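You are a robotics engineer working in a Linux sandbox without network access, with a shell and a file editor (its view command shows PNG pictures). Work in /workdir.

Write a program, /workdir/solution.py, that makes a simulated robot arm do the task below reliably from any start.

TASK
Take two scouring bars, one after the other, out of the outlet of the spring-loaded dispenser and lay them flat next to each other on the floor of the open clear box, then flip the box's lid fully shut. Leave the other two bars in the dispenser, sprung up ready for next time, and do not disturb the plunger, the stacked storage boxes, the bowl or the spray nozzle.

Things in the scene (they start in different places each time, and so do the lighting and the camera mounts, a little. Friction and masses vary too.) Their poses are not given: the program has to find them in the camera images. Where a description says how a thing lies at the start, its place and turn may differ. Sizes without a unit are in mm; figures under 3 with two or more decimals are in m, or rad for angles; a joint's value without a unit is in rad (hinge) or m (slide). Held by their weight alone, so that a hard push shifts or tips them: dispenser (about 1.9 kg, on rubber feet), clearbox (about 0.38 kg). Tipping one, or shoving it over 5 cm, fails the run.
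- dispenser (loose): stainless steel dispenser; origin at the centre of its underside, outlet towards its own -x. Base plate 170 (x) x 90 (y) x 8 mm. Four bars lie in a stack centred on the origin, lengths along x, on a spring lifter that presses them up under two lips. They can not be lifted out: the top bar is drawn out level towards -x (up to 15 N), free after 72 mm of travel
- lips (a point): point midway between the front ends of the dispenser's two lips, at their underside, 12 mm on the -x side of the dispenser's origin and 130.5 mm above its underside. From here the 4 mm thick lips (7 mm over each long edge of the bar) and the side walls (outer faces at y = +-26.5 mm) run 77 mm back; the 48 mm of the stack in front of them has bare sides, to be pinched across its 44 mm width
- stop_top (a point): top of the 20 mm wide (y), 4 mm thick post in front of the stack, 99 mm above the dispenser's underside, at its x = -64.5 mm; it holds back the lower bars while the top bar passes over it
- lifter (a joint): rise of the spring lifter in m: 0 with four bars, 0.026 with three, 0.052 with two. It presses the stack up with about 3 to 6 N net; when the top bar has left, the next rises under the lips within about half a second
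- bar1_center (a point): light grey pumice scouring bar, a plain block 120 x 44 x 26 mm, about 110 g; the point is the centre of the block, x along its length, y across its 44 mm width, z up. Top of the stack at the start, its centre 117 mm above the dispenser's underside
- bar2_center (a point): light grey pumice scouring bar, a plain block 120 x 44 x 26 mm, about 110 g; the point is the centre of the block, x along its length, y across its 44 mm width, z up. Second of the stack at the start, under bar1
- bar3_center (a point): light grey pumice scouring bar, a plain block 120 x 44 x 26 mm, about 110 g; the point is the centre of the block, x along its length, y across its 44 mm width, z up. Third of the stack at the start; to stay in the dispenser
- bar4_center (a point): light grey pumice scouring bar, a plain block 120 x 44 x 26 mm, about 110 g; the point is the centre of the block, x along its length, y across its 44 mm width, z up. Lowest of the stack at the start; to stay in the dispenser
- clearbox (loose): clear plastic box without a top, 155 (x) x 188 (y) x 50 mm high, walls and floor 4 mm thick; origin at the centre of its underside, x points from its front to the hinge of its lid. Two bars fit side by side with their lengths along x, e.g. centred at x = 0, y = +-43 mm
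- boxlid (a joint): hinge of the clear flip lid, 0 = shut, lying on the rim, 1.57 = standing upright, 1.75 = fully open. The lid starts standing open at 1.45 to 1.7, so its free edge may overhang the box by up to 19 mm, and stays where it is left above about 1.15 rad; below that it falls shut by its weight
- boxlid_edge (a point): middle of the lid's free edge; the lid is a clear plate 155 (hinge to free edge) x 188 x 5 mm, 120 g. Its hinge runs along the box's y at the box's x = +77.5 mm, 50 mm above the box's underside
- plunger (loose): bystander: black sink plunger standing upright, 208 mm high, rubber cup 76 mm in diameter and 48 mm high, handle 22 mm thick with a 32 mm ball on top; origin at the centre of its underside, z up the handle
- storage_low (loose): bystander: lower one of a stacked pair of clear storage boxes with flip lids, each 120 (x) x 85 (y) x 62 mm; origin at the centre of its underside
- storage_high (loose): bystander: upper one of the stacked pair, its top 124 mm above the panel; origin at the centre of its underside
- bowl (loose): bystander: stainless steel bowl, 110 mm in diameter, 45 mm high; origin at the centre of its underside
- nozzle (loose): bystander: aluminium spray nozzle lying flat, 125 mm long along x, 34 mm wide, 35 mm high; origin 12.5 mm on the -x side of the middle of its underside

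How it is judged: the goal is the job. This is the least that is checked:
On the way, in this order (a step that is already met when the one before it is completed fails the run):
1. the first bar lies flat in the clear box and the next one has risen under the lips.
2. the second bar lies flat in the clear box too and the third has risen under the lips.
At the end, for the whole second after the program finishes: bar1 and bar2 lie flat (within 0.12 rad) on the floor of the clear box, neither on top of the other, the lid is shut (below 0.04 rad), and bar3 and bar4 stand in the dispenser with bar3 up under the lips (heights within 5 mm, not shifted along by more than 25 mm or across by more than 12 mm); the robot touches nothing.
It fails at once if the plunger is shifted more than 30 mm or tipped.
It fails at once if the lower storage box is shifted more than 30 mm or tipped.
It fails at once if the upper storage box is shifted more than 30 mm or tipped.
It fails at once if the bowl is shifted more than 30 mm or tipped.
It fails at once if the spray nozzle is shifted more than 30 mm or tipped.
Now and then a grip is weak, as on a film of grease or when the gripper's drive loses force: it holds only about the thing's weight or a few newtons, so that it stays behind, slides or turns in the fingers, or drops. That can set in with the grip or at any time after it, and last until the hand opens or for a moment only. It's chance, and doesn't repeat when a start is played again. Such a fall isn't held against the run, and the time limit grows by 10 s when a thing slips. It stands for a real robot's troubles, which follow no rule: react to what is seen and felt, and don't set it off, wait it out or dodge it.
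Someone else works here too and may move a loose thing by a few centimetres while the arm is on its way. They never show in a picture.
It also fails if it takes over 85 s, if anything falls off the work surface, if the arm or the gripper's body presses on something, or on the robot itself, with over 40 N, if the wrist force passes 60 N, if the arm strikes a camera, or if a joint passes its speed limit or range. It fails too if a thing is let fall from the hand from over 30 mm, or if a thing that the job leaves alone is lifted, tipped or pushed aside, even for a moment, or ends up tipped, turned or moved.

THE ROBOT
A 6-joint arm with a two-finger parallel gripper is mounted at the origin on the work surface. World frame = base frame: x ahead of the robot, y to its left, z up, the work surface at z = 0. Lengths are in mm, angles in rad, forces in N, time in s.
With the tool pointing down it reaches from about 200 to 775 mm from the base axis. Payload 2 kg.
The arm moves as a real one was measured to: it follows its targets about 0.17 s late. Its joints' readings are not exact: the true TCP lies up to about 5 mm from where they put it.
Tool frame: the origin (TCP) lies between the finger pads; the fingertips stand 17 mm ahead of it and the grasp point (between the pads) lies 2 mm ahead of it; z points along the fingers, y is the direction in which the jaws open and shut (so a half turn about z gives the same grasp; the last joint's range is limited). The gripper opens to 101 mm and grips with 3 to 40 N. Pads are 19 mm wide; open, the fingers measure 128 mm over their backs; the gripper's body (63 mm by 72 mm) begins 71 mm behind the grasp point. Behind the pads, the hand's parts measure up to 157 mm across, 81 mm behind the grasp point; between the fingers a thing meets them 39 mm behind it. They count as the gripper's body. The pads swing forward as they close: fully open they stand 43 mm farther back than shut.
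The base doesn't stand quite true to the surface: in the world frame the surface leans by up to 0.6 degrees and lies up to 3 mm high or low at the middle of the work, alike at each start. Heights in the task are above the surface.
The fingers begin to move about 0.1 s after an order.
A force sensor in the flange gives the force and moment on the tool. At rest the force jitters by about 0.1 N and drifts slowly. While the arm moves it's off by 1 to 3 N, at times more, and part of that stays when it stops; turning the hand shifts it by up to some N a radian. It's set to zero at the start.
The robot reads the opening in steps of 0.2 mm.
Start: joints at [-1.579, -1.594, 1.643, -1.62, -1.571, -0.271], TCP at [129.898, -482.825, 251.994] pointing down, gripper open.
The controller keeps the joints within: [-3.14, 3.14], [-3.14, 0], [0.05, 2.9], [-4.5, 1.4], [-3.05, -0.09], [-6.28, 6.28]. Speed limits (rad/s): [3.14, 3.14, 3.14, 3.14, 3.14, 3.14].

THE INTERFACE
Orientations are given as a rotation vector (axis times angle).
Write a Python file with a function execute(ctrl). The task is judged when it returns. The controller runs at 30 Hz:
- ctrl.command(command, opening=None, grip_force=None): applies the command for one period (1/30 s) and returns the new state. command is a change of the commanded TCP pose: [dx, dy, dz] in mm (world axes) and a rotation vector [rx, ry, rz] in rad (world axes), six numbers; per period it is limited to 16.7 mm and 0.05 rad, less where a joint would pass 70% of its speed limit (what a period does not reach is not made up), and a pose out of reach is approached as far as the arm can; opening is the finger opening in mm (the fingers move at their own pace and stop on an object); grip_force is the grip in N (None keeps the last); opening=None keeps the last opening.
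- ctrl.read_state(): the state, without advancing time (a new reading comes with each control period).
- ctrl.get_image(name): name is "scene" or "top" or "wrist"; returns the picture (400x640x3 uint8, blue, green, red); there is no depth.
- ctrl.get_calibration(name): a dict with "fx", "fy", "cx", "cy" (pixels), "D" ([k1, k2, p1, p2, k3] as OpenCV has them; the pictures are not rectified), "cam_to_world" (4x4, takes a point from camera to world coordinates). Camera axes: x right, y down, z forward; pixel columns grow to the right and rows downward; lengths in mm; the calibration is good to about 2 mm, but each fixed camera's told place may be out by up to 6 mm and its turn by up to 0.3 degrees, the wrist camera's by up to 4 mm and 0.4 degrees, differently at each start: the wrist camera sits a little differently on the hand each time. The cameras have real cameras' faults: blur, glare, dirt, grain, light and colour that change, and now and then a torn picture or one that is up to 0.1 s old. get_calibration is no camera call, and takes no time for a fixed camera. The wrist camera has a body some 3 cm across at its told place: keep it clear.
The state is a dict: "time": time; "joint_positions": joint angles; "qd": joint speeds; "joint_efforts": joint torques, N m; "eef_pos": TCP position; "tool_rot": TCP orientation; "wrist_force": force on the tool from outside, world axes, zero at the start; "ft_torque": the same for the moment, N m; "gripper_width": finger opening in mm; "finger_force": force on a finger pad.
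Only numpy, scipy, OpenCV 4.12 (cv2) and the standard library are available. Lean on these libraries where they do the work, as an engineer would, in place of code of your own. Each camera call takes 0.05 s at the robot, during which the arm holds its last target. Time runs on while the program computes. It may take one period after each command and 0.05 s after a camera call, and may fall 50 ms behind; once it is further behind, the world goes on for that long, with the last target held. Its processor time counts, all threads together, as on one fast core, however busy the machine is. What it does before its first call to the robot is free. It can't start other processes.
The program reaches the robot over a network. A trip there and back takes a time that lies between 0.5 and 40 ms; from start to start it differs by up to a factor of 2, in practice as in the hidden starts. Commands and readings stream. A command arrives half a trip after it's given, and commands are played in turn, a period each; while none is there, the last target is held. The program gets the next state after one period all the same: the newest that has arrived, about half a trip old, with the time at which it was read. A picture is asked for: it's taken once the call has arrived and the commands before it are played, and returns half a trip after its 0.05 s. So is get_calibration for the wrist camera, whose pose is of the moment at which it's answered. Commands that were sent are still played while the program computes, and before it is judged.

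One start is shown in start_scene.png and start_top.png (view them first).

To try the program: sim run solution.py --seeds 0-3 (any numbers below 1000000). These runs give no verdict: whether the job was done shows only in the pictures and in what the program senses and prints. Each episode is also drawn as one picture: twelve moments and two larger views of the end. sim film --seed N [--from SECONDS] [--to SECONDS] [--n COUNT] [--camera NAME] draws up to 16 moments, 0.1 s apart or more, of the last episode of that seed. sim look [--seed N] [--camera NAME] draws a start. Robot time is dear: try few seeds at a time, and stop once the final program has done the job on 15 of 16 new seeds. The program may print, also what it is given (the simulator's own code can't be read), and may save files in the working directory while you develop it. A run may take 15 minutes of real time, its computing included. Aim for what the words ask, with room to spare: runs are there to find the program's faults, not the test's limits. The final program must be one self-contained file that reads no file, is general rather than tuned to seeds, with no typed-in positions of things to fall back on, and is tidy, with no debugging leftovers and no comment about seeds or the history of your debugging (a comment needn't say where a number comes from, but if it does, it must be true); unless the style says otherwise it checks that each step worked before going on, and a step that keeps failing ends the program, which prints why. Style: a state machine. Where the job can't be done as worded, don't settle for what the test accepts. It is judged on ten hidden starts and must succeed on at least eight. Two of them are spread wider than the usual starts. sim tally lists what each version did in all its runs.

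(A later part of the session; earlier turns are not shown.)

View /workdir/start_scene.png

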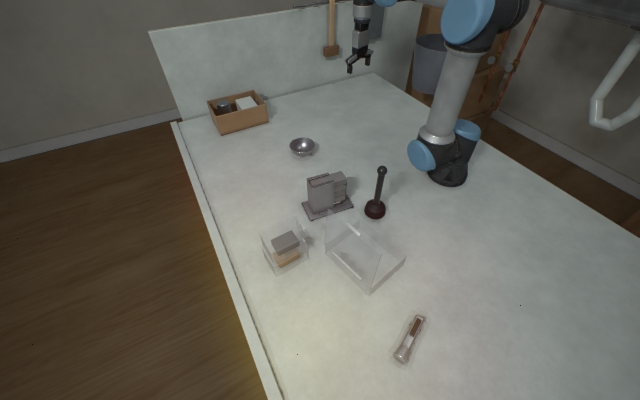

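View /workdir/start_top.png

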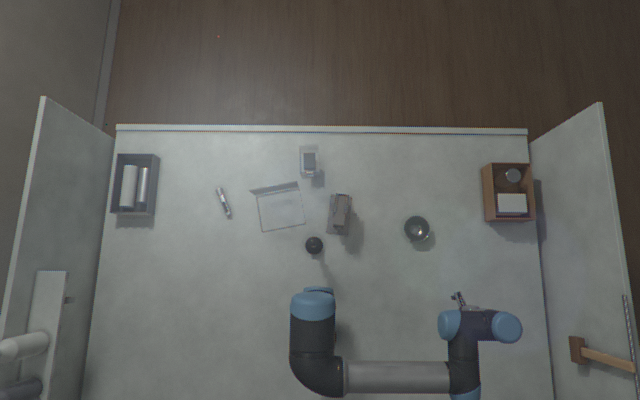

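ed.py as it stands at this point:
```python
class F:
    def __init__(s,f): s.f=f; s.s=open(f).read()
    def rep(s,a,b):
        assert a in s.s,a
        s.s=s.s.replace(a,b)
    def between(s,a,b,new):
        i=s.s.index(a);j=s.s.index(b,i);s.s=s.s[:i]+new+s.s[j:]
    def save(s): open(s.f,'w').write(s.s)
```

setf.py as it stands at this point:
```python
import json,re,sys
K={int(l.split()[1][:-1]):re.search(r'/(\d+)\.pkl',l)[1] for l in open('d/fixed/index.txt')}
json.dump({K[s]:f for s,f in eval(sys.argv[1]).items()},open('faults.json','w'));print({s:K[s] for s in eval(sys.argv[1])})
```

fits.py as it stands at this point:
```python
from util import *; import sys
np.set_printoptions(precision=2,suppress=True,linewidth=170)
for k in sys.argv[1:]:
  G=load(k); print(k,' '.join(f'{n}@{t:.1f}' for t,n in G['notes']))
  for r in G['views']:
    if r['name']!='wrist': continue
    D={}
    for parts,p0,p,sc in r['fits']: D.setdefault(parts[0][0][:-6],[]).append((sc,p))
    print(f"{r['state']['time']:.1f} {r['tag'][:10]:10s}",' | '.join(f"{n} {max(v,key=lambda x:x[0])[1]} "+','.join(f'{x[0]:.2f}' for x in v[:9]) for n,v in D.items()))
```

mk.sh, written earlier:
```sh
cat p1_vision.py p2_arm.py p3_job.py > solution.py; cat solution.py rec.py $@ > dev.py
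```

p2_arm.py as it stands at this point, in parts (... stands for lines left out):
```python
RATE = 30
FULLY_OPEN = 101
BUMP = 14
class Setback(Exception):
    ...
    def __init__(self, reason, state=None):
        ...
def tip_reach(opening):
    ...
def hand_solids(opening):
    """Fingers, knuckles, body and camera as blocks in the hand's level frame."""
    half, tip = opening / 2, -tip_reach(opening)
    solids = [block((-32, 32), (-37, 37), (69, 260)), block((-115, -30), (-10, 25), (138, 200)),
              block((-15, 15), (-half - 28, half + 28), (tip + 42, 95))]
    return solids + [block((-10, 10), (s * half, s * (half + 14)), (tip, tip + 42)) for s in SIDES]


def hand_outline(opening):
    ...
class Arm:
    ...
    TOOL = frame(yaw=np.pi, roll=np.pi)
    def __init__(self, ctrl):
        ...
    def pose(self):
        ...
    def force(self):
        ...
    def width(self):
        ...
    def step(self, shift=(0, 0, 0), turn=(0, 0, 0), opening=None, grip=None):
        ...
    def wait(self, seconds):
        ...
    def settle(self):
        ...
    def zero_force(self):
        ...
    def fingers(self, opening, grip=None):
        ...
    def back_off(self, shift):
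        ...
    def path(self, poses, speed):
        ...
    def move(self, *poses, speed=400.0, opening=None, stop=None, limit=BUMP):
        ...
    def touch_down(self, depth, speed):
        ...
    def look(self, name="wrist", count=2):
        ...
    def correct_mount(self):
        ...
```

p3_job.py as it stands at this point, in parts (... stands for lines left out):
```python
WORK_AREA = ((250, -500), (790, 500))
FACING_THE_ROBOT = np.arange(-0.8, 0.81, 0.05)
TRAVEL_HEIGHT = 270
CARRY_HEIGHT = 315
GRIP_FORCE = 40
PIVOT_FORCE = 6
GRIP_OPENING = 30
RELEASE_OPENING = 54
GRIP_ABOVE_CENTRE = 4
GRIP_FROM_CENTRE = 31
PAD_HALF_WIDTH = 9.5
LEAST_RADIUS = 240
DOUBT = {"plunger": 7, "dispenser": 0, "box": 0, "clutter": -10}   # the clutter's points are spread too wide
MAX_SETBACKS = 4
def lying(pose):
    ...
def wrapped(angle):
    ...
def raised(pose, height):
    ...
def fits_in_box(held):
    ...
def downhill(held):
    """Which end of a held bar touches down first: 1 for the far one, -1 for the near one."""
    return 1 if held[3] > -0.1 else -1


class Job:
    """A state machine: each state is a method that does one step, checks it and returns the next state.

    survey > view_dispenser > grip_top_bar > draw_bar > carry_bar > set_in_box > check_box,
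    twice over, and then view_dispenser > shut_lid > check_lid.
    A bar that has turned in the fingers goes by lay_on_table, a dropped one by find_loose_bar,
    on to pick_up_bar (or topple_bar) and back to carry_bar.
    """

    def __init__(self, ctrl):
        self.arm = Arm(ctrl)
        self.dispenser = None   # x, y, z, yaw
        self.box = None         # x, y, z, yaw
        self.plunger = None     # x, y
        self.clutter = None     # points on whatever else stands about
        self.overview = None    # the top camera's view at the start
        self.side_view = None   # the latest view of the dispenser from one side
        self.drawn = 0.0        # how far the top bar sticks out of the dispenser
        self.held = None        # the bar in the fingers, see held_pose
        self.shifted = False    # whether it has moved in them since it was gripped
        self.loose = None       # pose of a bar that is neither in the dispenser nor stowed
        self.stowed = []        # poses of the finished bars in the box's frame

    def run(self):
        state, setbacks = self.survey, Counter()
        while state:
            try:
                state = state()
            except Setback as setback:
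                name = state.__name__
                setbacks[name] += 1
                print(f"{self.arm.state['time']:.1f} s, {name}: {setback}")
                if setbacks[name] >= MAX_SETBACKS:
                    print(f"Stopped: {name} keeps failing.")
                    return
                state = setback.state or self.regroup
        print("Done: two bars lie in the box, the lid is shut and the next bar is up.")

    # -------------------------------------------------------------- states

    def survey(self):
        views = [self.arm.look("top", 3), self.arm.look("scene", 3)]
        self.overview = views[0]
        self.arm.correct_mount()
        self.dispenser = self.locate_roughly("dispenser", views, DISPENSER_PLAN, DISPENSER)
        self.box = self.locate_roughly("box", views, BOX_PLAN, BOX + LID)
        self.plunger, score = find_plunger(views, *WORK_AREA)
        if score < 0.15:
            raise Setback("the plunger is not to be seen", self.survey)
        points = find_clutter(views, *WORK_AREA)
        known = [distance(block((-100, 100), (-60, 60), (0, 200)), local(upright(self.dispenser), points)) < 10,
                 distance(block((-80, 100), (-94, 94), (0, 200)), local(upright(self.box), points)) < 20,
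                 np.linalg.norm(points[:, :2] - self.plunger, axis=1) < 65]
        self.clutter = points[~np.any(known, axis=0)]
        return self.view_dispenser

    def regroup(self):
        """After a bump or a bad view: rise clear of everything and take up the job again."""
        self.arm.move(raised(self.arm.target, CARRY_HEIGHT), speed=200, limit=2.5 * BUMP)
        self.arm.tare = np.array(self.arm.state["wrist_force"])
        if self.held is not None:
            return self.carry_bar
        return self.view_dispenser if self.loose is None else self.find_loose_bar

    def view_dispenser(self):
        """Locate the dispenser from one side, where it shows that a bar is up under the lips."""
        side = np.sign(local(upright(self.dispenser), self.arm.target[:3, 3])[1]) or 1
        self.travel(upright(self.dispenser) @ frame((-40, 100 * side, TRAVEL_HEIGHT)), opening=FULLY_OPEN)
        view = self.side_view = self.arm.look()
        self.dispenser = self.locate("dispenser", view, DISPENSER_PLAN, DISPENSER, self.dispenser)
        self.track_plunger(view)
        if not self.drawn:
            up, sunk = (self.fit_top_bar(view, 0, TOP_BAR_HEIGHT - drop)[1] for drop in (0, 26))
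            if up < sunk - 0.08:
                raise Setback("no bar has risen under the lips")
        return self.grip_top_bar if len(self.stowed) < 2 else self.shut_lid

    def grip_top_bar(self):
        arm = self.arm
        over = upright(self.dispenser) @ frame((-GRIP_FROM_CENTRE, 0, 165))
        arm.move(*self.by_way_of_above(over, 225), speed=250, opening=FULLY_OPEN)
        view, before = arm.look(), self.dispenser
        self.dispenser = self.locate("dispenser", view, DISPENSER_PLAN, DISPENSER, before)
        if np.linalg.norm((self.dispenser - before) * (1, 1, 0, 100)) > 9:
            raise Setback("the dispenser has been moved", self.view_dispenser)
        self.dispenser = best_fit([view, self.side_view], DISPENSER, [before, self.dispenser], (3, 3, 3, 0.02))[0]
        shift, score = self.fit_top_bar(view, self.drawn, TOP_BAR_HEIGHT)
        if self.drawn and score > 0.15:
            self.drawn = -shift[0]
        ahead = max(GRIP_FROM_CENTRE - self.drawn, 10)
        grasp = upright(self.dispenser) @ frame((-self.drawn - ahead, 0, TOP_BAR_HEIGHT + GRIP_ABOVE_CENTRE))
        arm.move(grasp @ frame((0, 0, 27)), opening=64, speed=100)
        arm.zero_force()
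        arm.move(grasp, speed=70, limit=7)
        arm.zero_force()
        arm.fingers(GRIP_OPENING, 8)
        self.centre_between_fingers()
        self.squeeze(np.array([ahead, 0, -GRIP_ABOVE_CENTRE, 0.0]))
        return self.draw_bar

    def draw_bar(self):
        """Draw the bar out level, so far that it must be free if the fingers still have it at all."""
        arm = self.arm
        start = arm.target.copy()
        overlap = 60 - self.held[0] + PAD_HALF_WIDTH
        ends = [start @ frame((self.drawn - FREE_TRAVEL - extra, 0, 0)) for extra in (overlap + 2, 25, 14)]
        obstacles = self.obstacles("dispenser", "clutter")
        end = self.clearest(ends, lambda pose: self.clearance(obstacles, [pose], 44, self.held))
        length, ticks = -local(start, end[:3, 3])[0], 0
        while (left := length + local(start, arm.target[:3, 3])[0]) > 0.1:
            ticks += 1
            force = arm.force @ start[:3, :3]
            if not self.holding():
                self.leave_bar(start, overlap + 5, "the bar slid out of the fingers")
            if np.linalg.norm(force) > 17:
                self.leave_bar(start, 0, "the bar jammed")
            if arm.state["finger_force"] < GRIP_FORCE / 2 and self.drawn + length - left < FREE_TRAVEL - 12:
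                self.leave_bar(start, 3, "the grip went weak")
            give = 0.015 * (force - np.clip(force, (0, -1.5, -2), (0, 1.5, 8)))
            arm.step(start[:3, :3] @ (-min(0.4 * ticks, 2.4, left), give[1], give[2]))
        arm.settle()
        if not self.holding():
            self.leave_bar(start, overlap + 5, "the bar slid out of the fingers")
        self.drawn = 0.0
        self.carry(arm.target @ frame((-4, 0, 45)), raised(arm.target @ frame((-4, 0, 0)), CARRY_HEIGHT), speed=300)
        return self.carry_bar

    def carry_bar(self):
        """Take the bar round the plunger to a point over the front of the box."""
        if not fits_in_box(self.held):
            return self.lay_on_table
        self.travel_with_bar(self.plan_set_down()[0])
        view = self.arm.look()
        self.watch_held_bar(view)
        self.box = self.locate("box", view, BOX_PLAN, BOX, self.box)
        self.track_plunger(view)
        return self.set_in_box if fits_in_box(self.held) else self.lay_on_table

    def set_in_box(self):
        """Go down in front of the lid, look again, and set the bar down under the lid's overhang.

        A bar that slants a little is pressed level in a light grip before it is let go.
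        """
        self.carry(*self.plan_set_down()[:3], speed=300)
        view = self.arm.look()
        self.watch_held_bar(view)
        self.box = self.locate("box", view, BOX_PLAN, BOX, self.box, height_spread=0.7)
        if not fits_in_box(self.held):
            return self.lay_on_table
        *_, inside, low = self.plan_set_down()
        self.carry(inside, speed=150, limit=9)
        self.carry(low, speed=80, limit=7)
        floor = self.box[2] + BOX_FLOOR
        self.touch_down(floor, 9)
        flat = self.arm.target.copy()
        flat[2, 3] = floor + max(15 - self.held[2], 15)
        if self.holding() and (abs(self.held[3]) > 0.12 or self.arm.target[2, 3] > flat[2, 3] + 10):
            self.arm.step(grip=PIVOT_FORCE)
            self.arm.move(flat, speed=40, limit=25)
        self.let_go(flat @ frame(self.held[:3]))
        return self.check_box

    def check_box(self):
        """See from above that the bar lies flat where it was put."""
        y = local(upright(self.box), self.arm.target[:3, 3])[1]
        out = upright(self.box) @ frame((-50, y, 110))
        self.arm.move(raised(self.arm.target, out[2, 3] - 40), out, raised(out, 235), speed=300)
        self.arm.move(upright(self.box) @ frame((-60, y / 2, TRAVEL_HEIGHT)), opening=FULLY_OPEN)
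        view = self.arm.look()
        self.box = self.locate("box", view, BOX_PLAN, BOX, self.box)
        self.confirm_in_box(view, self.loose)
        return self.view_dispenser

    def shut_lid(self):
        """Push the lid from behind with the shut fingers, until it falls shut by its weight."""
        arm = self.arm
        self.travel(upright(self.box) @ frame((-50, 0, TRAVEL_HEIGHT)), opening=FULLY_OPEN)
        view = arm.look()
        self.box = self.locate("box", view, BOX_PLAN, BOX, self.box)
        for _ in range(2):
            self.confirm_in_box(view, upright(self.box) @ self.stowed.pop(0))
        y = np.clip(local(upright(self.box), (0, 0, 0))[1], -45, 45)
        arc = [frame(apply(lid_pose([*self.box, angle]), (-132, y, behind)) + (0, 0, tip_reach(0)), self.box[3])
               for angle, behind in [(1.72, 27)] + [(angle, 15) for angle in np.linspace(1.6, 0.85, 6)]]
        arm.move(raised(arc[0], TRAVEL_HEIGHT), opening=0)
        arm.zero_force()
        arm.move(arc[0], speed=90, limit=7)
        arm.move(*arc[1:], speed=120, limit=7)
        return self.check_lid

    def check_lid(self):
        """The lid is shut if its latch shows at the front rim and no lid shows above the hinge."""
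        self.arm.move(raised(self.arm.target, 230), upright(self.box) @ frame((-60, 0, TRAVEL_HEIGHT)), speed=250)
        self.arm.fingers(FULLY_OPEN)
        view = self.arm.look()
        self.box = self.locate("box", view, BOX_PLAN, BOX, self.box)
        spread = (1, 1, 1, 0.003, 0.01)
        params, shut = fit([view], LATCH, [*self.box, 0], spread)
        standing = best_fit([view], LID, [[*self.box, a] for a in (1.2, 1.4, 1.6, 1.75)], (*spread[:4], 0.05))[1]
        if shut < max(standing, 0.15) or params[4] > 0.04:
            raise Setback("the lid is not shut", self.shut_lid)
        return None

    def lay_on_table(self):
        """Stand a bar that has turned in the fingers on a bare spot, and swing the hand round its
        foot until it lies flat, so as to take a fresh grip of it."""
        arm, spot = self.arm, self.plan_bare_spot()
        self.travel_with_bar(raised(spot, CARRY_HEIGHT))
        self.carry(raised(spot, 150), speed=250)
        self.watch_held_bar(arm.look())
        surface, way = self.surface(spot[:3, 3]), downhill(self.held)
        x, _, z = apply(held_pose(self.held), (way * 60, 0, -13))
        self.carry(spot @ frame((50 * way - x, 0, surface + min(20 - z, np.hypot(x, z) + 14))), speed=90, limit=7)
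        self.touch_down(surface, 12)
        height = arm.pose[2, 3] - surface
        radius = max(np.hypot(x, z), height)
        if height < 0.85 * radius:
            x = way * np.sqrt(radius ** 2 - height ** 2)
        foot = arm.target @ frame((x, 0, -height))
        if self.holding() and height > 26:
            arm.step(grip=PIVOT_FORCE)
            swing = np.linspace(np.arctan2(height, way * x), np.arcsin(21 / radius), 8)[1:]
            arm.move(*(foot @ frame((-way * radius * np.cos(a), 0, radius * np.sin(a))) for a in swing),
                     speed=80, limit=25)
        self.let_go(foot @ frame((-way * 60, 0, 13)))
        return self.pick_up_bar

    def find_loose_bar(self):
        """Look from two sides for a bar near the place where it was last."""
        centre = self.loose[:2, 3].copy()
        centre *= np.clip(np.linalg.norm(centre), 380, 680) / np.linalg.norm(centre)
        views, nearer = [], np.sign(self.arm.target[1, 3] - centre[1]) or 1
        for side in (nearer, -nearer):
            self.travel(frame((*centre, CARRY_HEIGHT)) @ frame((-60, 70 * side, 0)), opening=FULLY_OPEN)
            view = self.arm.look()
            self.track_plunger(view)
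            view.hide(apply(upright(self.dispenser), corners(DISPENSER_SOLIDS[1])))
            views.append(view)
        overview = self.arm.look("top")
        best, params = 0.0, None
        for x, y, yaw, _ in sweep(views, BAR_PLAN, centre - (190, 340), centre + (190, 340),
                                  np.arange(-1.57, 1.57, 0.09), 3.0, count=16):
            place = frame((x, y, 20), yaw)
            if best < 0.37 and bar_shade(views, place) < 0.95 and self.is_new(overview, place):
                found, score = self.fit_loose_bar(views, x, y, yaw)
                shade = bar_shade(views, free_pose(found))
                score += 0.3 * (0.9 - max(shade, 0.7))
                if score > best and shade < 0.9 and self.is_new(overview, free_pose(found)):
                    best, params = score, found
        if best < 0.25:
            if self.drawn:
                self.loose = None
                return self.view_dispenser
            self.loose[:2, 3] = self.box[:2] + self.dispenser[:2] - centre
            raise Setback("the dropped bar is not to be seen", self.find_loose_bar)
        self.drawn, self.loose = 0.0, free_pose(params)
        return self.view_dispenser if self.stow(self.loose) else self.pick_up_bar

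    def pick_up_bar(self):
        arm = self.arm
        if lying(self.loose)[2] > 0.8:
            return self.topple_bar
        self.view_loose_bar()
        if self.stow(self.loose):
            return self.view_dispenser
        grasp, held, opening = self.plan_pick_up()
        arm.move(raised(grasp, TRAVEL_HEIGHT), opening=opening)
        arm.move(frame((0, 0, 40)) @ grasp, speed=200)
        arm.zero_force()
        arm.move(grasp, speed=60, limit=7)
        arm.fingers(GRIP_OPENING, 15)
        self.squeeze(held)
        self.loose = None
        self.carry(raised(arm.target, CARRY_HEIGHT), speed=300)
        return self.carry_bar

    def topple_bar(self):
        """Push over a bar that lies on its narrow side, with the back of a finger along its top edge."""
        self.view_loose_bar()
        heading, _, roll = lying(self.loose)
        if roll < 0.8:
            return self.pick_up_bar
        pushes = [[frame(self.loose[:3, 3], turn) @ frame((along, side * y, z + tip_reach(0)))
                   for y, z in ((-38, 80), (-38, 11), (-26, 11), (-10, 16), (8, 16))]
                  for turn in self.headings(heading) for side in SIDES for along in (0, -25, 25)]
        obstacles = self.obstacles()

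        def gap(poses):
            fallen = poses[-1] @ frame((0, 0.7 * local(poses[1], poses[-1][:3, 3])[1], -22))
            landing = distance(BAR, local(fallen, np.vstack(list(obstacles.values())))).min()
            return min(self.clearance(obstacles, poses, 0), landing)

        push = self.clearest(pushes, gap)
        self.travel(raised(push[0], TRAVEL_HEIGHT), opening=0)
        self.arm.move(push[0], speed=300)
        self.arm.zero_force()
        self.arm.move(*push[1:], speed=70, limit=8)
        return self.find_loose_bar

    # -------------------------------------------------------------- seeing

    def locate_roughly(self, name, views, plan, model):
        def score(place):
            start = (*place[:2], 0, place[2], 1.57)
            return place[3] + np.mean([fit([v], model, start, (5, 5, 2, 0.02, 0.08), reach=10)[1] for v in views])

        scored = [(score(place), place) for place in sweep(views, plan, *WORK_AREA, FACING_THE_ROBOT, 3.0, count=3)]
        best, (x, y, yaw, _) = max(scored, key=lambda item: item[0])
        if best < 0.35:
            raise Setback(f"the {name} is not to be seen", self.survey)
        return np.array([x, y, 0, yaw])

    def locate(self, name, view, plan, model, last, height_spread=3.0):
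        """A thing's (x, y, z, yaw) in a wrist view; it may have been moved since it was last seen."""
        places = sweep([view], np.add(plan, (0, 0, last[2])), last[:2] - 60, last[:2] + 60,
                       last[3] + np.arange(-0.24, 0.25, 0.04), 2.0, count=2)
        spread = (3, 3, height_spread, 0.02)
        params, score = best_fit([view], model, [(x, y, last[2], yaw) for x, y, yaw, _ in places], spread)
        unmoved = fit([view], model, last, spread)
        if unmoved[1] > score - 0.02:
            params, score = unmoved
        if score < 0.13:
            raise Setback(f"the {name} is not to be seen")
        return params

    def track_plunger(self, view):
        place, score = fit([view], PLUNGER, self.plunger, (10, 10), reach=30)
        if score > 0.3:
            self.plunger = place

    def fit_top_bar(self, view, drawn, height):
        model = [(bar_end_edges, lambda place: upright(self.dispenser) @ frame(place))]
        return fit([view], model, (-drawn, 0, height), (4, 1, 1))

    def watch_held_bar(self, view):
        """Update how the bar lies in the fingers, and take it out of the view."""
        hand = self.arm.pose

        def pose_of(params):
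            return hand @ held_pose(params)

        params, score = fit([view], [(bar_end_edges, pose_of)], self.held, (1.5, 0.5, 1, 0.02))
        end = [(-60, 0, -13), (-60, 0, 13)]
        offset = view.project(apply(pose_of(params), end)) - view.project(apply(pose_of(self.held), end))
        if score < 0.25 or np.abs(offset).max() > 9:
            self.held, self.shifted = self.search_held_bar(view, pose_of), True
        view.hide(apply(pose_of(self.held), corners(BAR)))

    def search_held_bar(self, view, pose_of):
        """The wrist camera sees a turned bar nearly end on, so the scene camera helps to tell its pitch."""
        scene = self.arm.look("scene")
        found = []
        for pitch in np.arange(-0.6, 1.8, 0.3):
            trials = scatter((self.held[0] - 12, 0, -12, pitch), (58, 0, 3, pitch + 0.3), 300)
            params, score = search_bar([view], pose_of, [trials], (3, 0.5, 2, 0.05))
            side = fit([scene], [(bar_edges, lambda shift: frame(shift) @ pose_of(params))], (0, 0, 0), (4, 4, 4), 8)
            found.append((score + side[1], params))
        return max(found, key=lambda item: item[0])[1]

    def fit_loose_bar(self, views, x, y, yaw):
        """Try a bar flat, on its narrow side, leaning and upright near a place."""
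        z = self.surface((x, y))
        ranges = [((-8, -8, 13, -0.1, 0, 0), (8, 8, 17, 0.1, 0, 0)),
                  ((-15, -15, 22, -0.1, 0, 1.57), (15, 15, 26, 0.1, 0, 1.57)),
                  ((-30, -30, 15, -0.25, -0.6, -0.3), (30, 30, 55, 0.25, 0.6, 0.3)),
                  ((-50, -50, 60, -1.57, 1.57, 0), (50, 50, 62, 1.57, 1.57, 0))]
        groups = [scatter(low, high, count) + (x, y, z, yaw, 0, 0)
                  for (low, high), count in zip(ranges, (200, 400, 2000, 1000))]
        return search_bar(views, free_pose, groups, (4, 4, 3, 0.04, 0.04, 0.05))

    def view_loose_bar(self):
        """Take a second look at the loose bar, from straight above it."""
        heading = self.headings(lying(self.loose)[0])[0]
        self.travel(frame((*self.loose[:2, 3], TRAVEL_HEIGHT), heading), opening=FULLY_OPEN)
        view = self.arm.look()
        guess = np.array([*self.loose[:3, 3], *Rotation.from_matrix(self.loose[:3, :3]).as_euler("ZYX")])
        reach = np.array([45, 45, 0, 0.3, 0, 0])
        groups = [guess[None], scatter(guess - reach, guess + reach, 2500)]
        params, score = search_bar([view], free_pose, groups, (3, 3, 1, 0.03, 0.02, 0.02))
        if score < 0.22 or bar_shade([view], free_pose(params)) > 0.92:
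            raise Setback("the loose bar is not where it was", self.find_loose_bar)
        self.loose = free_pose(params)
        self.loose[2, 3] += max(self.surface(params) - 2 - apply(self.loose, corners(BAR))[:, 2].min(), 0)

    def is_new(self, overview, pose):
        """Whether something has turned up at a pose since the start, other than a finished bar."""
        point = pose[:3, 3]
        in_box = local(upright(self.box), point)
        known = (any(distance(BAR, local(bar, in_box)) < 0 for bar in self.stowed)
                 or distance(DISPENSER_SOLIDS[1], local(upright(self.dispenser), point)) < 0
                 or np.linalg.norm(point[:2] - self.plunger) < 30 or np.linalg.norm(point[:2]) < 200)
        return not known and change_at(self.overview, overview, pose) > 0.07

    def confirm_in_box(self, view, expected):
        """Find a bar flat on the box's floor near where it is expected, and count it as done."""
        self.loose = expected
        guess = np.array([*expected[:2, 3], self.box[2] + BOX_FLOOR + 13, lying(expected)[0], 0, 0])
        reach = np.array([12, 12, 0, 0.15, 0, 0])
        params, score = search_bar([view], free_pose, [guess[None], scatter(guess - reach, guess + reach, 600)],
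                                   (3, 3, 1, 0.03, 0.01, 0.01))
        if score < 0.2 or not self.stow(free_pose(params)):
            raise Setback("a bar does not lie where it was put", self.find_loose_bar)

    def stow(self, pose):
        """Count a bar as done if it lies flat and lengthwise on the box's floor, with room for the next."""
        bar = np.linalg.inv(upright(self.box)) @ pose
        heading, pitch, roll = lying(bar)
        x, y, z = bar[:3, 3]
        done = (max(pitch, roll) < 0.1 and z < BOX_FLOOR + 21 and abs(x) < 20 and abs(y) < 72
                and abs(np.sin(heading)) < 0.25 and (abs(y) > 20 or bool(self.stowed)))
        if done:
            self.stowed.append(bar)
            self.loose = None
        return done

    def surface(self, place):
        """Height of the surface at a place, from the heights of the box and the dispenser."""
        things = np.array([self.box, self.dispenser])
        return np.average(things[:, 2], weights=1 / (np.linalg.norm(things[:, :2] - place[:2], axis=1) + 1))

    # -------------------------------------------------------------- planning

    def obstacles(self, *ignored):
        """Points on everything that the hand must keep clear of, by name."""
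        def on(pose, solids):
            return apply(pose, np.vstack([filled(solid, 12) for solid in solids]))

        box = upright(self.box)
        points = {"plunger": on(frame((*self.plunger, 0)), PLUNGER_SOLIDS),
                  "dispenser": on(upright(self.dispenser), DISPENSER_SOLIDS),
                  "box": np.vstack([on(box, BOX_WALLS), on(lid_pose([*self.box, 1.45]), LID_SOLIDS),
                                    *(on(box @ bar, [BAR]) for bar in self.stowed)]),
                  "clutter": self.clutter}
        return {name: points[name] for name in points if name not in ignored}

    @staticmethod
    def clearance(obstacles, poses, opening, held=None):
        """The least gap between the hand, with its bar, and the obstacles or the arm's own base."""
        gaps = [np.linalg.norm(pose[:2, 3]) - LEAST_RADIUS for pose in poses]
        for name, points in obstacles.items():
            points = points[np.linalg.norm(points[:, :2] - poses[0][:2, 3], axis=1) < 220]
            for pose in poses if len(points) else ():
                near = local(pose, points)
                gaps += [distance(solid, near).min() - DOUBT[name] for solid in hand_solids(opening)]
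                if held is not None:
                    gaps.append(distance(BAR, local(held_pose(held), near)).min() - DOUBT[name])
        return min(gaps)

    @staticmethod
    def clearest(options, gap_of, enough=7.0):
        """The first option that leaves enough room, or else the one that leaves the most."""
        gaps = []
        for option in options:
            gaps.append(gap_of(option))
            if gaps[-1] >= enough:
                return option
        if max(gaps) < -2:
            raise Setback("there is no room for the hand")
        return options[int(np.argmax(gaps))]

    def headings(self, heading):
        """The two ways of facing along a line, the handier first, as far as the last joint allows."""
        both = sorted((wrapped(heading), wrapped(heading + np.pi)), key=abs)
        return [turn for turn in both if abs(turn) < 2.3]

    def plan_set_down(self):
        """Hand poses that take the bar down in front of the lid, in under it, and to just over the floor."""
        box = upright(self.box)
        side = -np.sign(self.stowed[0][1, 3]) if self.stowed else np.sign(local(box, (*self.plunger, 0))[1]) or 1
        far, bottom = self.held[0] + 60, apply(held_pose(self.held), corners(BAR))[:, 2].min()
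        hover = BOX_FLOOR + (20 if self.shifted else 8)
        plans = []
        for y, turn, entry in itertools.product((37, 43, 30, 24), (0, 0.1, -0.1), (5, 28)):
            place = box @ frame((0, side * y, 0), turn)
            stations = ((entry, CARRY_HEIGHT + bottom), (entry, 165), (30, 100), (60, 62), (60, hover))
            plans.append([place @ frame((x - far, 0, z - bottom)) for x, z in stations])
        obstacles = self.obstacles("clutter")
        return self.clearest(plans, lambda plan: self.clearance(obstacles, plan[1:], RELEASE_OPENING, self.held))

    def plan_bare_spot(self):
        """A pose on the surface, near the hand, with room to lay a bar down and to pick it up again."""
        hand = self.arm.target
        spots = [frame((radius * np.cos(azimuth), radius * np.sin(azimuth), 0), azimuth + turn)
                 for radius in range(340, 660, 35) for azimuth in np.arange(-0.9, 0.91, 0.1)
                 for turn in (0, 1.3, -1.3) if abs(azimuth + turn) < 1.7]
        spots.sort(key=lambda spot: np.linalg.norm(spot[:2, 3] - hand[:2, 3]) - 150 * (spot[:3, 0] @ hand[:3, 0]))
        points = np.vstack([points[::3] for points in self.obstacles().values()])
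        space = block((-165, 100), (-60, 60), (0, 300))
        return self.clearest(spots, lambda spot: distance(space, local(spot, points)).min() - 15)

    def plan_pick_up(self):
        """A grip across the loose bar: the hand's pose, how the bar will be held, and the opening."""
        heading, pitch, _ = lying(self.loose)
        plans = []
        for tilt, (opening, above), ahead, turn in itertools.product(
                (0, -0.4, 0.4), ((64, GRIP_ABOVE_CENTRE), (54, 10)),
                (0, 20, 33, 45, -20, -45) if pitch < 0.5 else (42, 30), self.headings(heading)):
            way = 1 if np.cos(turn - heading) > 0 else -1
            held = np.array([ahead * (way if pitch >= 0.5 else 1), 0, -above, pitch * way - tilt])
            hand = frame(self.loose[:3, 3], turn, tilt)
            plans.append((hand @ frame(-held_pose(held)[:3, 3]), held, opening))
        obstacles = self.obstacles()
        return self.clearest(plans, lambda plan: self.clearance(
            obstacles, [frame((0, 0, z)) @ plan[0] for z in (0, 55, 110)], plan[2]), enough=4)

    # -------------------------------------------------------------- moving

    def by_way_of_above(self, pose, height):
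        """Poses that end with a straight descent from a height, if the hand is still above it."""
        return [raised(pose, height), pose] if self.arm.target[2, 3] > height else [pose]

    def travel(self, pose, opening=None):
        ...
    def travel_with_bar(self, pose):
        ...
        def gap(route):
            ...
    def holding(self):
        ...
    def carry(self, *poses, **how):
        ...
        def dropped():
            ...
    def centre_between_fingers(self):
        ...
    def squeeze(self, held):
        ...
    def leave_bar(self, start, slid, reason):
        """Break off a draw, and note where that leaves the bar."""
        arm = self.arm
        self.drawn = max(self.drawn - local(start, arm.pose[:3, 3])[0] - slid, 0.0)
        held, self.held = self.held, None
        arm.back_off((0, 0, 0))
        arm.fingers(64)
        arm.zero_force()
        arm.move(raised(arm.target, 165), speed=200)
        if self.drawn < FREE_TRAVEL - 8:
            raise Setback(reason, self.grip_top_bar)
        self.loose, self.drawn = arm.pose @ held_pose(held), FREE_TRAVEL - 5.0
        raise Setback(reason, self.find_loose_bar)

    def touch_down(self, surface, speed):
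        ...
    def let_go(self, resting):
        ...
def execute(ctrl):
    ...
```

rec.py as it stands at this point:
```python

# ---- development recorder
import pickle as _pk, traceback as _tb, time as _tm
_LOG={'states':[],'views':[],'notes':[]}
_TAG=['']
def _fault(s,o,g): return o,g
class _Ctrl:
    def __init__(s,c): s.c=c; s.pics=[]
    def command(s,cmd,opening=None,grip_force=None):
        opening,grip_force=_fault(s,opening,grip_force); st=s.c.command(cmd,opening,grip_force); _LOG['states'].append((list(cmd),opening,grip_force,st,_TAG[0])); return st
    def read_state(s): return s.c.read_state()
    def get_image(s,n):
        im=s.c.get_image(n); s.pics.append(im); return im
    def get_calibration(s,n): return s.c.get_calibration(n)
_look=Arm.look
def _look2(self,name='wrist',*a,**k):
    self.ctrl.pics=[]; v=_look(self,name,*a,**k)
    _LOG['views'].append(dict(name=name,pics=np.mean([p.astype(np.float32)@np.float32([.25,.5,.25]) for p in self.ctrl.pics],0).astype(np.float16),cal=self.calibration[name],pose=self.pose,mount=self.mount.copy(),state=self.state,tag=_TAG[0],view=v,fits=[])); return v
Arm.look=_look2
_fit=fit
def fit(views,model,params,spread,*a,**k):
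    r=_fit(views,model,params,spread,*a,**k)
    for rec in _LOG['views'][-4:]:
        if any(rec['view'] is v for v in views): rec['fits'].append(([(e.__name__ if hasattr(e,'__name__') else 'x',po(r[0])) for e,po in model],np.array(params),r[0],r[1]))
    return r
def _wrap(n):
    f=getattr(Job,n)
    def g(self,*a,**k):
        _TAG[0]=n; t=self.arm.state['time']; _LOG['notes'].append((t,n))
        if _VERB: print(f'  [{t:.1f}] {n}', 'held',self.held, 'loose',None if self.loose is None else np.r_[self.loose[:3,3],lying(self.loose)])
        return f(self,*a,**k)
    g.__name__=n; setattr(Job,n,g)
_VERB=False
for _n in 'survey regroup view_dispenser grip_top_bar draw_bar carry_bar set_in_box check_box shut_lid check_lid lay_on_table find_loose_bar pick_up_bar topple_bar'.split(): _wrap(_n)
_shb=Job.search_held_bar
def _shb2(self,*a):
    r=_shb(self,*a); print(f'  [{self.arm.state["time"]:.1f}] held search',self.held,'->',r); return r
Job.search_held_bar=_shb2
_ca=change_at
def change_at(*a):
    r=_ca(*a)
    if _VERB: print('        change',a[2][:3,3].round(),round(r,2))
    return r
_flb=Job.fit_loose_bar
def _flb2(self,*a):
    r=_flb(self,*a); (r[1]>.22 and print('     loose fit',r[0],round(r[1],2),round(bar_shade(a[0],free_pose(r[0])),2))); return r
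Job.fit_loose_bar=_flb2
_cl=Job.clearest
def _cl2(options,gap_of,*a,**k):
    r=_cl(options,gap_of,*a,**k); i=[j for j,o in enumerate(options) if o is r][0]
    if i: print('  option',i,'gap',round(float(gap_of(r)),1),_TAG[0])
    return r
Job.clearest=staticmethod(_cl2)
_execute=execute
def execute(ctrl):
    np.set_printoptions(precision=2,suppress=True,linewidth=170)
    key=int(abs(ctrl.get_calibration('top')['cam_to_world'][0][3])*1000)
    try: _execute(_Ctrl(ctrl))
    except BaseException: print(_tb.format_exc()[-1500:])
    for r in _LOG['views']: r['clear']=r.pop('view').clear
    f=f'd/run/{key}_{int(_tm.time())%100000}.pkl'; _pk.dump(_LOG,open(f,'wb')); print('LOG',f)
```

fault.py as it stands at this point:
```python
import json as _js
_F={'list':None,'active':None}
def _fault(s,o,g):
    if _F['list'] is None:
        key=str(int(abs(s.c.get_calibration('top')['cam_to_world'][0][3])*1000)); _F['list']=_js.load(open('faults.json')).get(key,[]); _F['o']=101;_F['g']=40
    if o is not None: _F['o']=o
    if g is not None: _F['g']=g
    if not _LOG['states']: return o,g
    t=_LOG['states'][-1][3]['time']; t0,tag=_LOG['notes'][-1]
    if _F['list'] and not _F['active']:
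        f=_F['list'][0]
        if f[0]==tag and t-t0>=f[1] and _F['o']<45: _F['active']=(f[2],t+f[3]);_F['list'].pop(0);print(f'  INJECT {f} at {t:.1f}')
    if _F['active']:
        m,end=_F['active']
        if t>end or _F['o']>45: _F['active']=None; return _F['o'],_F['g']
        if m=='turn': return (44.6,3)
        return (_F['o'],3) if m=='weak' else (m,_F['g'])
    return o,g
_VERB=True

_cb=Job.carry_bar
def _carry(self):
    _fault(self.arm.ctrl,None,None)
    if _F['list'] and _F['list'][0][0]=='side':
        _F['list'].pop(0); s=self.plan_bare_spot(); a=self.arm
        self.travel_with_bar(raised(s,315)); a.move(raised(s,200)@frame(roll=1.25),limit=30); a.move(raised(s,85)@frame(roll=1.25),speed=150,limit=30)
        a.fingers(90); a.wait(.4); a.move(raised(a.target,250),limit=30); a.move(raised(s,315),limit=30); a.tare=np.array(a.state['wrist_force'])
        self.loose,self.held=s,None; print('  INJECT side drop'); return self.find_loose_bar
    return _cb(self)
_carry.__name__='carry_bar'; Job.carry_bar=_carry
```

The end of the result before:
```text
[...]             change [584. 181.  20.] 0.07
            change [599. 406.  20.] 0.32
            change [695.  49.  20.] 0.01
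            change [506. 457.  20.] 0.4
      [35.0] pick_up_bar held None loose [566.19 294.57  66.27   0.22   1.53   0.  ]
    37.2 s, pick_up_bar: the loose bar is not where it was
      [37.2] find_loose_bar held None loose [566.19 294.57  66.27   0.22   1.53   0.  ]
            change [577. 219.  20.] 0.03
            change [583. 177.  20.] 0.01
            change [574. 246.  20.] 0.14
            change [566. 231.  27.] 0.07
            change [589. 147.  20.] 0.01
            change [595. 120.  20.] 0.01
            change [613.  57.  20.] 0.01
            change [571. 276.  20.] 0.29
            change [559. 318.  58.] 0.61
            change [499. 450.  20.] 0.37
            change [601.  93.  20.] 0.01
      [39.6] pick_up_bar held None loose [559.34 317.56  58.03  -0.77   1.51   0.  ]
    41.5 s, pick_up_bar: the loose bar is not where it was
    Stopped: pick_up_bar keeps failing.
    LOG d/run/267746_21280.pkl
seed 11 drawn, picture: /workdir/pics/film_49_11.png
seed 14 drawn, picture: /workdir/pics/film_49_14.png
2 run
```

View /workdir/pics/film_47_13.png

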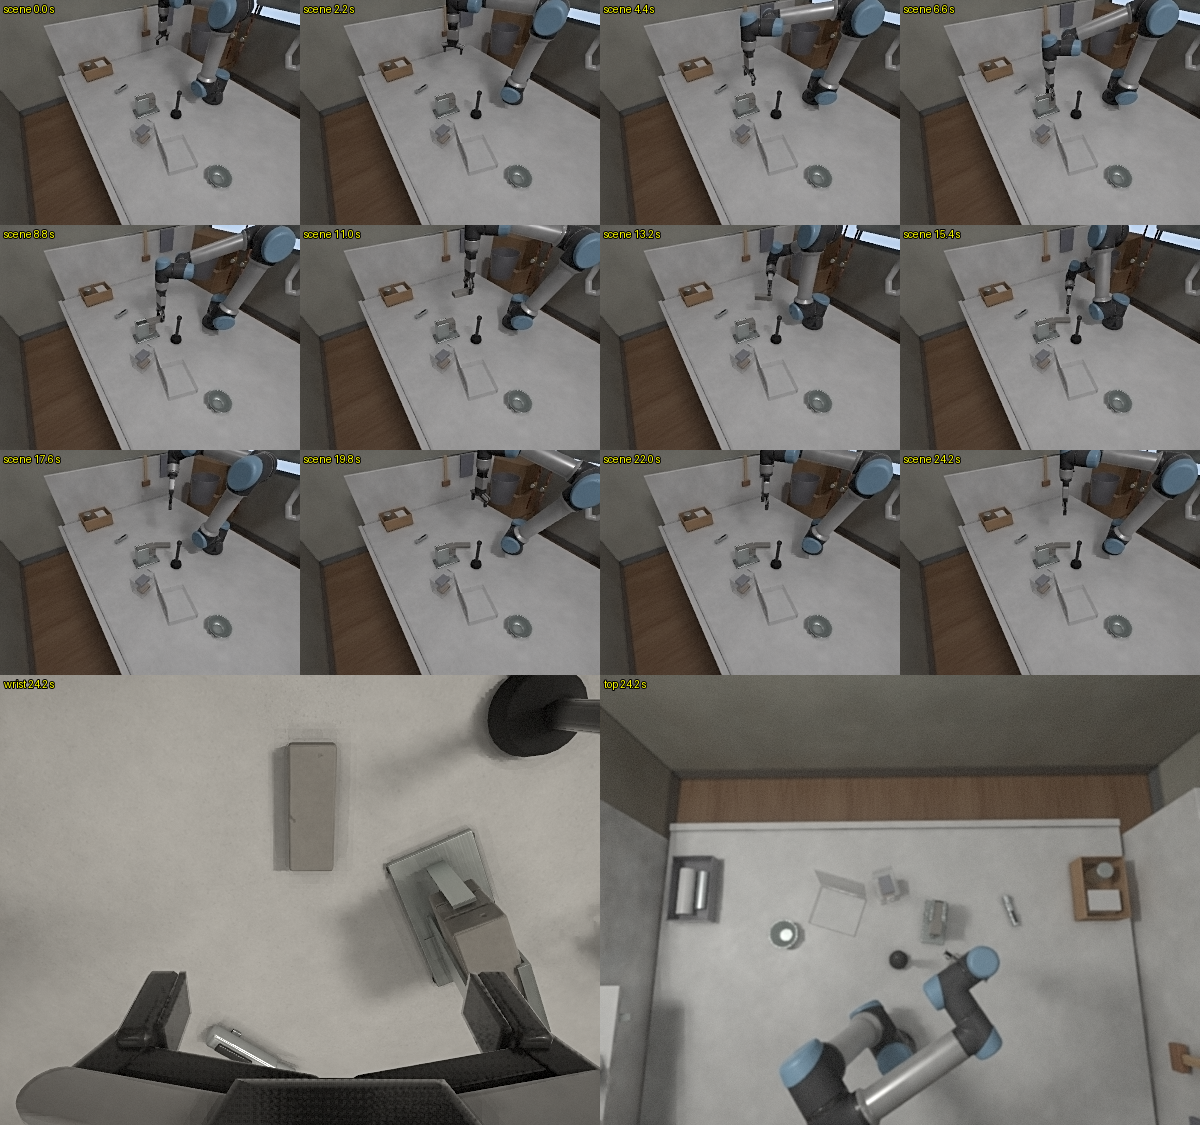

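```bash
cd /workdir; python3 - <<'E'
from ed import F
f=F('p2_arm.py')
f.rep('''    solids = [block((-32, 32), (-37, 37), (69, 260)), block''','''    solids = [block((-32, 32), (-37, 37), (69, 230)), block((-70, 70), (-70, 70), (230, 400)),
              block''')
f.rep("Fingers, knuckles, body and camera as","Body, wrist, camera, knuckles and fingers as")
f.save()
f=F('p3_job.py')
f.between("    def topple_bar","    # -------------------------------------------------------------- seeing",'''    def topple_bar(self):
        """Pinch the top edge of a bar that lies on its narrow side, roll it past its balance and let go."""
        arm = self.arm
        self.view_loose_bar()
        poses, fallen = self.plan_topple()
        arm.move(raised(poses[0], TRAVEL_HEIGHT), opening=48)
        arm.move(poses[0], speed=250)
        arm.zero_force()
        arm.move(poses[1], speed=60, limit=7)
        arm.fingers(15, 10)
        if abs(arm.width - 26) > 5:
            arm.fingers(48)
            raise Setback("the fingers missed the bar on its side")
        arm.move(*poses[2:-1], speed=45, limit=20)
        arm.fingers(34)
        arm.move(poses[-1], speed=100)
        arm.move(raised(arm.target, 150), raised(poses[0], TRAVEL_HEIGHT), speed=300)
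        self.loose = fallen
        return self.pick_up_bar

''')
f.rep('''    # -------------------------------------------------------------- moving''','''    def plan_topple(self):
        """Hand poses that pinch the loose bar, roll it over a bottom edge and draw back, and where it falls."""
        plans = []
        for along, turn, side in itertools.product((0, -30, 30), self.headings(lying(self.loose)[0]), SIDES):
            edge = frame(self.loose[:3, 3], turn) @ frame((0, 13 * side, -21))
            pinch = frame((along, -13 * side, 30 + tip_reach(26)))
            roll = [edge @ frame(roll=-side * angle) @ pinch for angle in np.linspace(0, 0.8, 5)]
            poses = [roll[0] @ frame((0, 0, 30)), *roll, roll[-1] @ frame((0, 0, 40))]
            plans.append((poses, edge @ frame((0, 22 * side, 13))))
        obstacles = self.obstacles()
        points = np.vstack(list(obstacles.values()))
        return self.clearest(plans, lambda plan: min(self.clearance(obstacles, plan[0], 40),
                                                     distance(BAR, local(plan[1], points[points[:, 2] > 15])).min()))

    # -------------------------------------------------------------- moving''')
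f.rep('''        gaps = [np.linalg.norm(pose[:2, 3]) - LEAST_RADIUS for pose in poses]
''','''        gaps = [np.linalg.norm(apply(pose, (0, 0, z))[:2]) - LEAST_RADIUS for pose in poses for z in (0, 330)]
''')
f.rep("axis=1) < 220]","axis=1) < 380]")
f.rep("change_at(self.overview, overview, pose) > 0.07","change_at(self.overview, overview, pose) > 0.045")
f.rep('''            view.hide(apply(upright(self.dispenser), corners(DISPENSER_SOLIDS[1])))
            views.append(view)
''','''            views.append(view)
        if self.drawn and self.still_in_dispenser(views):
            return self.view_dispenser
        for view in views:
            view.hide(apply(upright(self.dispenser), corners(DISPENSER_SOLIDS[1])))
''')
f.rep('''                score += 0.3 * (0.9 - max(shade, 0.7))
''','''                score += 0.3 * (0.9 - max(shade, 0.7)) - 0.08 * abs(np.sin(found[4]))
''')
f.between("            if self.drawn:\n                self.loose = None","            raise Setback(\"the dropped bar is not","            self.loose[:2, 3] = (self.box[:2] + self.dispenser[:2]) / 2 - 0.3 * centre\n")
f.rep('''    def fit_top_bar(self, view, drawn, height):''','''    def still_in_dispenser(self, views):
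        """Whether a bar that was drawn nearly free still sticks out from under the lips."""
        shift, score = max((self.fit_top_bar(views, drawn, TOP_BAR_HEIGHT) for drawn in range(42, 80, 9)),
                           key=lambda found: found[1])
        if score > 0.22:
            self.drawn, self.loose = -shift[0], None
        return score > 0.22

    def fit_top_bar(self, views, drawn, height):''')
f.rep("return fit([view], model, (-drawn","return fit(views, model, (-drawn")
f.rep("self.fit_top_bar(view, 0,","self.fit_top_bar([view], 0,");f.rep("self.fit_top_bar(view, self.drawn","self.fit_top_bar([view], self.drawn")
f.rep('''            raise Setback("the loose bar is not where it was"''','''            self.mistaken.append(self.loose[:3, 3].copy())
            raise Setback("the loose bar is not where it was"''')
f.rep('''        self.stowed = [] ''','''        self.mistaken = []      # places where a second look showed no bar
        self.stowed = [] ''')
f.rep('''                if score > best and shade < 0.9 and self.is_new(overview, free_pose(found)):
''','''                if any(np.linalg.norm(found[:3] - point) < 12 for point in self.mistaken):
                    score -= 0.1
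                if score > best and shade < 0.9 and self.is_new(overview, free_pose(found)):
''')
f.rep('''        self.loose, self.drawn = arm.pose @ held_pose(held), FREE_TRAVEL - 5.0
''','''        self.loose = arm.pose @ held_pose(held)
''')
f.save()
f=F('rec.py');f.rep("    if _VERB: print('        change',a[2][:3,3].round(),round(r,2))\n","");f.save()
f=F('fault.py');f.rep("a.move(raised(s,200)@frame(roll=1.25),limit=30); a.move(raised(s,85)@frame(roll=1.25),speed=150,limit=30)","a.move(raised(s,200)@frame(roll=1.4),limit=30); a.move(raised(s,95)@frame(roll=1.4),speed=150,limit=30)")
f.rep("a.fingers(90); a.wait(.4);","a.fingers(56); a.move(a.target@frame((0,0,40)),speed=500,limit=30); a.wait(.3);")
f.save()
E
python3 setf.py "{11:[['carry_bar',0.3,'turn',.2]],14:[['draw_bar',0.95,50,.5]],15:[['carry_bar',0.9,50,.1]]}"; sh mk.sh fault.py; sim run dev.py --seeds 11,14,15 | grep -v "held None loose None" | tee out.txt;  python3 fits.py 267746 | head -12
```

```text
{11: '243598', 14: '267746', 15: '244037'}
seed 11: ran (73.78 s, 1.55 s of it while the program computed)
  peaks (forces smoothed over 0.04 s; joint_speed as a share of its limit): {'wrist_N': 10.21, 'joint_speed': 0.57}
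  printed:
      [8.1] draw_bar held [31.  0. -4.  0.] loose None
      [11.4] carry_bar held [31.  0. -4.  0.] loose None
      INJECT ['carry_bar', 0.3, 'turn', 0.2] at 11.8
    12.8 s, carry_bar: the bar dropped
      [12.8] regroup held None loose [339.42  97.92 311.78   2.99   0.     0.  ]
      [13.1] find_loose_bar held None loose [339.42  97.92 311.78   2.99   0.     0.  ]
         loose fit [260.62 186.69  15.97  -0.03   0.02   0.03] 0.33 0.59
      [15.4] pick_up_bar held None loose [260.62 186.69  15.97  -0.03   0.02   0.03]
    21.8 s, pick_up_bar: the bar dropped
      [21.8] regroup held None loose [260.16 185.91  42.64  -0.05   0.01   0.  ]
      [23.5] find_loose_bar held None loose [260.16 185.91  42.64  -0.05   0.01   0.  ]
         loose fit [259.16 187.29   9.57  -0.04  -0.02   0.06] 0.45 0.57
      [25.9] pick_up_bar held None loose [259.16 187.29   9.57   3.1    0.02   0.06]
      [33.1] carry_bar held [ 0.    0.   -4.   -0.02] loose None
      [35.0] set_in_box held [ 0.    0.   -4.   -0.02] loose None
      [40.2] check_box held None loose [ 389.94 -233.84   19.53   -0.23    0.      0.  ]
      [48.5] draw_bar held [31.  0. -4.  0.] loose None
      [51.8] carry_bar held [31.  0. -4.  0.] loose None
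      [54.1] set_in_box held [31.  0. -4.  0.] loose None
      [59.5] check_box held None loose [ 372.22 -307.71   22.62   -0.23    0.      0.  ]
    Done: two bars lie in the box, the lid is shut and the next bar is up.
    LOG d/run/243598_21786.pkl
seed 14: ran (63.14 s, 1.49 s of it while the program computed)
  peaks (forces smoothed over 0.04 s; joint_speed as a share of its limit): {'wrist_N': 9.42, 'joint_speed': 0.51}
  printed:
      [7.2] draw_bar held [31.  0. -4.  0.] loose None
      INJECT ['draw_bar', 0.95, 50, 0.5] at 8.2
    10.6 s, draw_bar: the bar slid out of the fingers
      [10.6] find_loose_bar held None loose [ 468.   -308.8   160.85   -2.92    0.      0.  ]
      [18.8] draw_bar held [10.  0. -4.  0.] loose None
      [21.6] carry_bar held [10.  0. -4.  0.] loose None
      [23.8] set_in_box held [10.  0. -4.  0.] loose None
      [29.2] check_box held None loose [472.92 168.73  24.87   0.12   0.     0.  ]
      [37.5] draw_bar held [31.  0. -4.  0.] loose None
      [40.9] carry_bar held [31.  0. -4.  0.] loose None
      [43.5] set_in_box held [31.  0. -4.  0.] loose None
      [48.8] check_box held None loose [462.52 244.09  23.6    0.13   0.     0.  ]
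    Done: two bars lie in the box, the lid is shut and the next bar is up.
    LOG d/run/267746_21723.pkl
seed 15: ran (71.75 s, 1.47 s of it while the program computed)
  peaks (forces smoothed over 0.04 s; joint_speed as a share of its limit): {'wrist_N': 10.89, 'joint_speed': 0.54}
  printed:
      [8.1] draw_bar held [31.  0. -4.  0.] loose None
      [11.5] carry_bar held [31.  0. -4.  0.] loose None
      INJECT ['carry_bar', 0.9, 50, 0.1] at 12.4
    13.2 s, carry_bar: the bar dropped
      [13.2] regroup held None loose [513.76 -52.04 311.05  -0.08   0.     0.  ]
      [13.5] find_loose_bar held None loose [513.76 -52.04 311.05  -0.08   0.     0.  ]
         loose fit [421.7  171.34  17.13   0.99   0.     1.59] 0.43 0.64
      [16.0] pick_up_bar held None loose [421.7  171.34  17.13   0.99   0.     1.55]
      [16.0] topple_bar held None loose [421.7  171.34  17.13   0.99   0.     1.55]
      option 1 gap 30.1 topple_bar
      [25.6] pick_up_bar held None loose [389.71 192.95  14.01   0.99  -0.     0.  ]
      [32.2] carry_bar held [ 0.    0.   -4.   -0.01] loose None
      [34.1] set_in_box held [ 0.    0.   -4.   -0.01] loose None
      [39.4] check_box held None loose [579.64 -81.33  21.19   3.04   0.     0.  ]
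      [47.4] draw_bar held [31.  0. -4.  0.] loose None
      [50.7] carry_bar held [31.  0. -4.  0.] loose None
      [52.6] set_in_box held [31.  0. -4.  0.] loose None
      [58.0] check_box held None loose [ 572.09 -157.24   22.52    3.04    0.      0.  ]
    Done: two bars lie in the box, the lid is shut and the next bar is up.
    LOG d/run/244037_21770.pkl
seed 11 drawn, picture: /workdir/pics/film_52_11.png
seed 14 drawn, picture: /workdir/pics/film_52_14.png
seed 15 drawn, picture: /workdir/pics/film_52_15.png
3 run
267746 survey@0.0 view_dispenser@0.0 grip_top_bar@3.3 draw_bar@7.2 find_loose_bar@10.6 view_dispenser@13.2 grip_top_bar@14.5 draw_bar@18.8 carry_bar@21.6 set_in_box@23.8 check_box@29.2 view_dispenser@31.6 grip_top_bar@33.5 draw_bar@37.5 carry_bar@40.9 set_in_box@43.5 check_box@48.8 view_dispenser@51.3 shut_lid@53.2 check_lid@59.5
3.3 view_dispe dispenser [ 578.24 -284.27   -1.39    0.21] 0.39,0.14,0.13,0.32,0.32 | plunger [387.26  -8.05] 0.00 | bar_end [ -0.95  -1.07 118.13] 0.29,0.15
4.8 grip_top_b dispenser [ 577.68 -284.62   -0.93    0.22] 0.28,0.12,0.28,0.32,0.32 | bar_end [ -0.21  -0.24 117.35] 0.33
12.0 find_loose plunger [387.26  -8.05] 0.00 | bar_end [-58.24  -1.28 115.65] 0.28,0.40,0.41,0.39,0.15
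13.2 find_loose plunger [390.85 -12.16] 0.34 | bar_end [-58.24  -1.28 115.65] 0.28,0.40,0.41,0.39,0.15
14.5 view_dispe dispenser [ 577.6  -284.66   -2.06    0.21] 0.34,0.15,0.34,0.24,0.24 | plunger [391.23 -11.43] 0.25
16.0 grip_top_b dispenser [ 577.08 -284.78   -0.97    0.22] 0.17,0.10,0.19,0.24,0.24 | bar_end [-61.48  -0.1  116.06] 0.28
23.8 carry_bar  bar_end [10.82 -0.3  -4.45  0.02] 0.52 | box [468.62 206.68   7.11   0.13] 0.56,0.31,0.56 | plunger [386.77  -9.86] 0.33
25.4 set_in_box bar_end [10.86 -0.3  -4.41  0.02] 0.51 | box [468.37 205.44   5.87   0.12] 0.42,0.27,0.42
31.6 check_box  box [468.28 206.84   7.09   0.13] 0.53,0.26,0.53 | bar [471.46 168.7   23.69   0.13  -0.01   0.02] 0.31,0.33
33.5 view_dispe dispenser [ 577.67 -284.94   -2.54    0.22] 0.46,0.13,0.46,0.37,0.37 | plunger [391.09 -11.48] 0.26 | bar_end [ -0.     0.01 117.51] 0.35,0.09
35.1 grip_top_b dispenser [ 577.17 -284.75   -1.39    0.22] 0.28,0.09,0.28,0.37,0.37 | bar_end [  0.36  -0.42 117.27] 0.29
```

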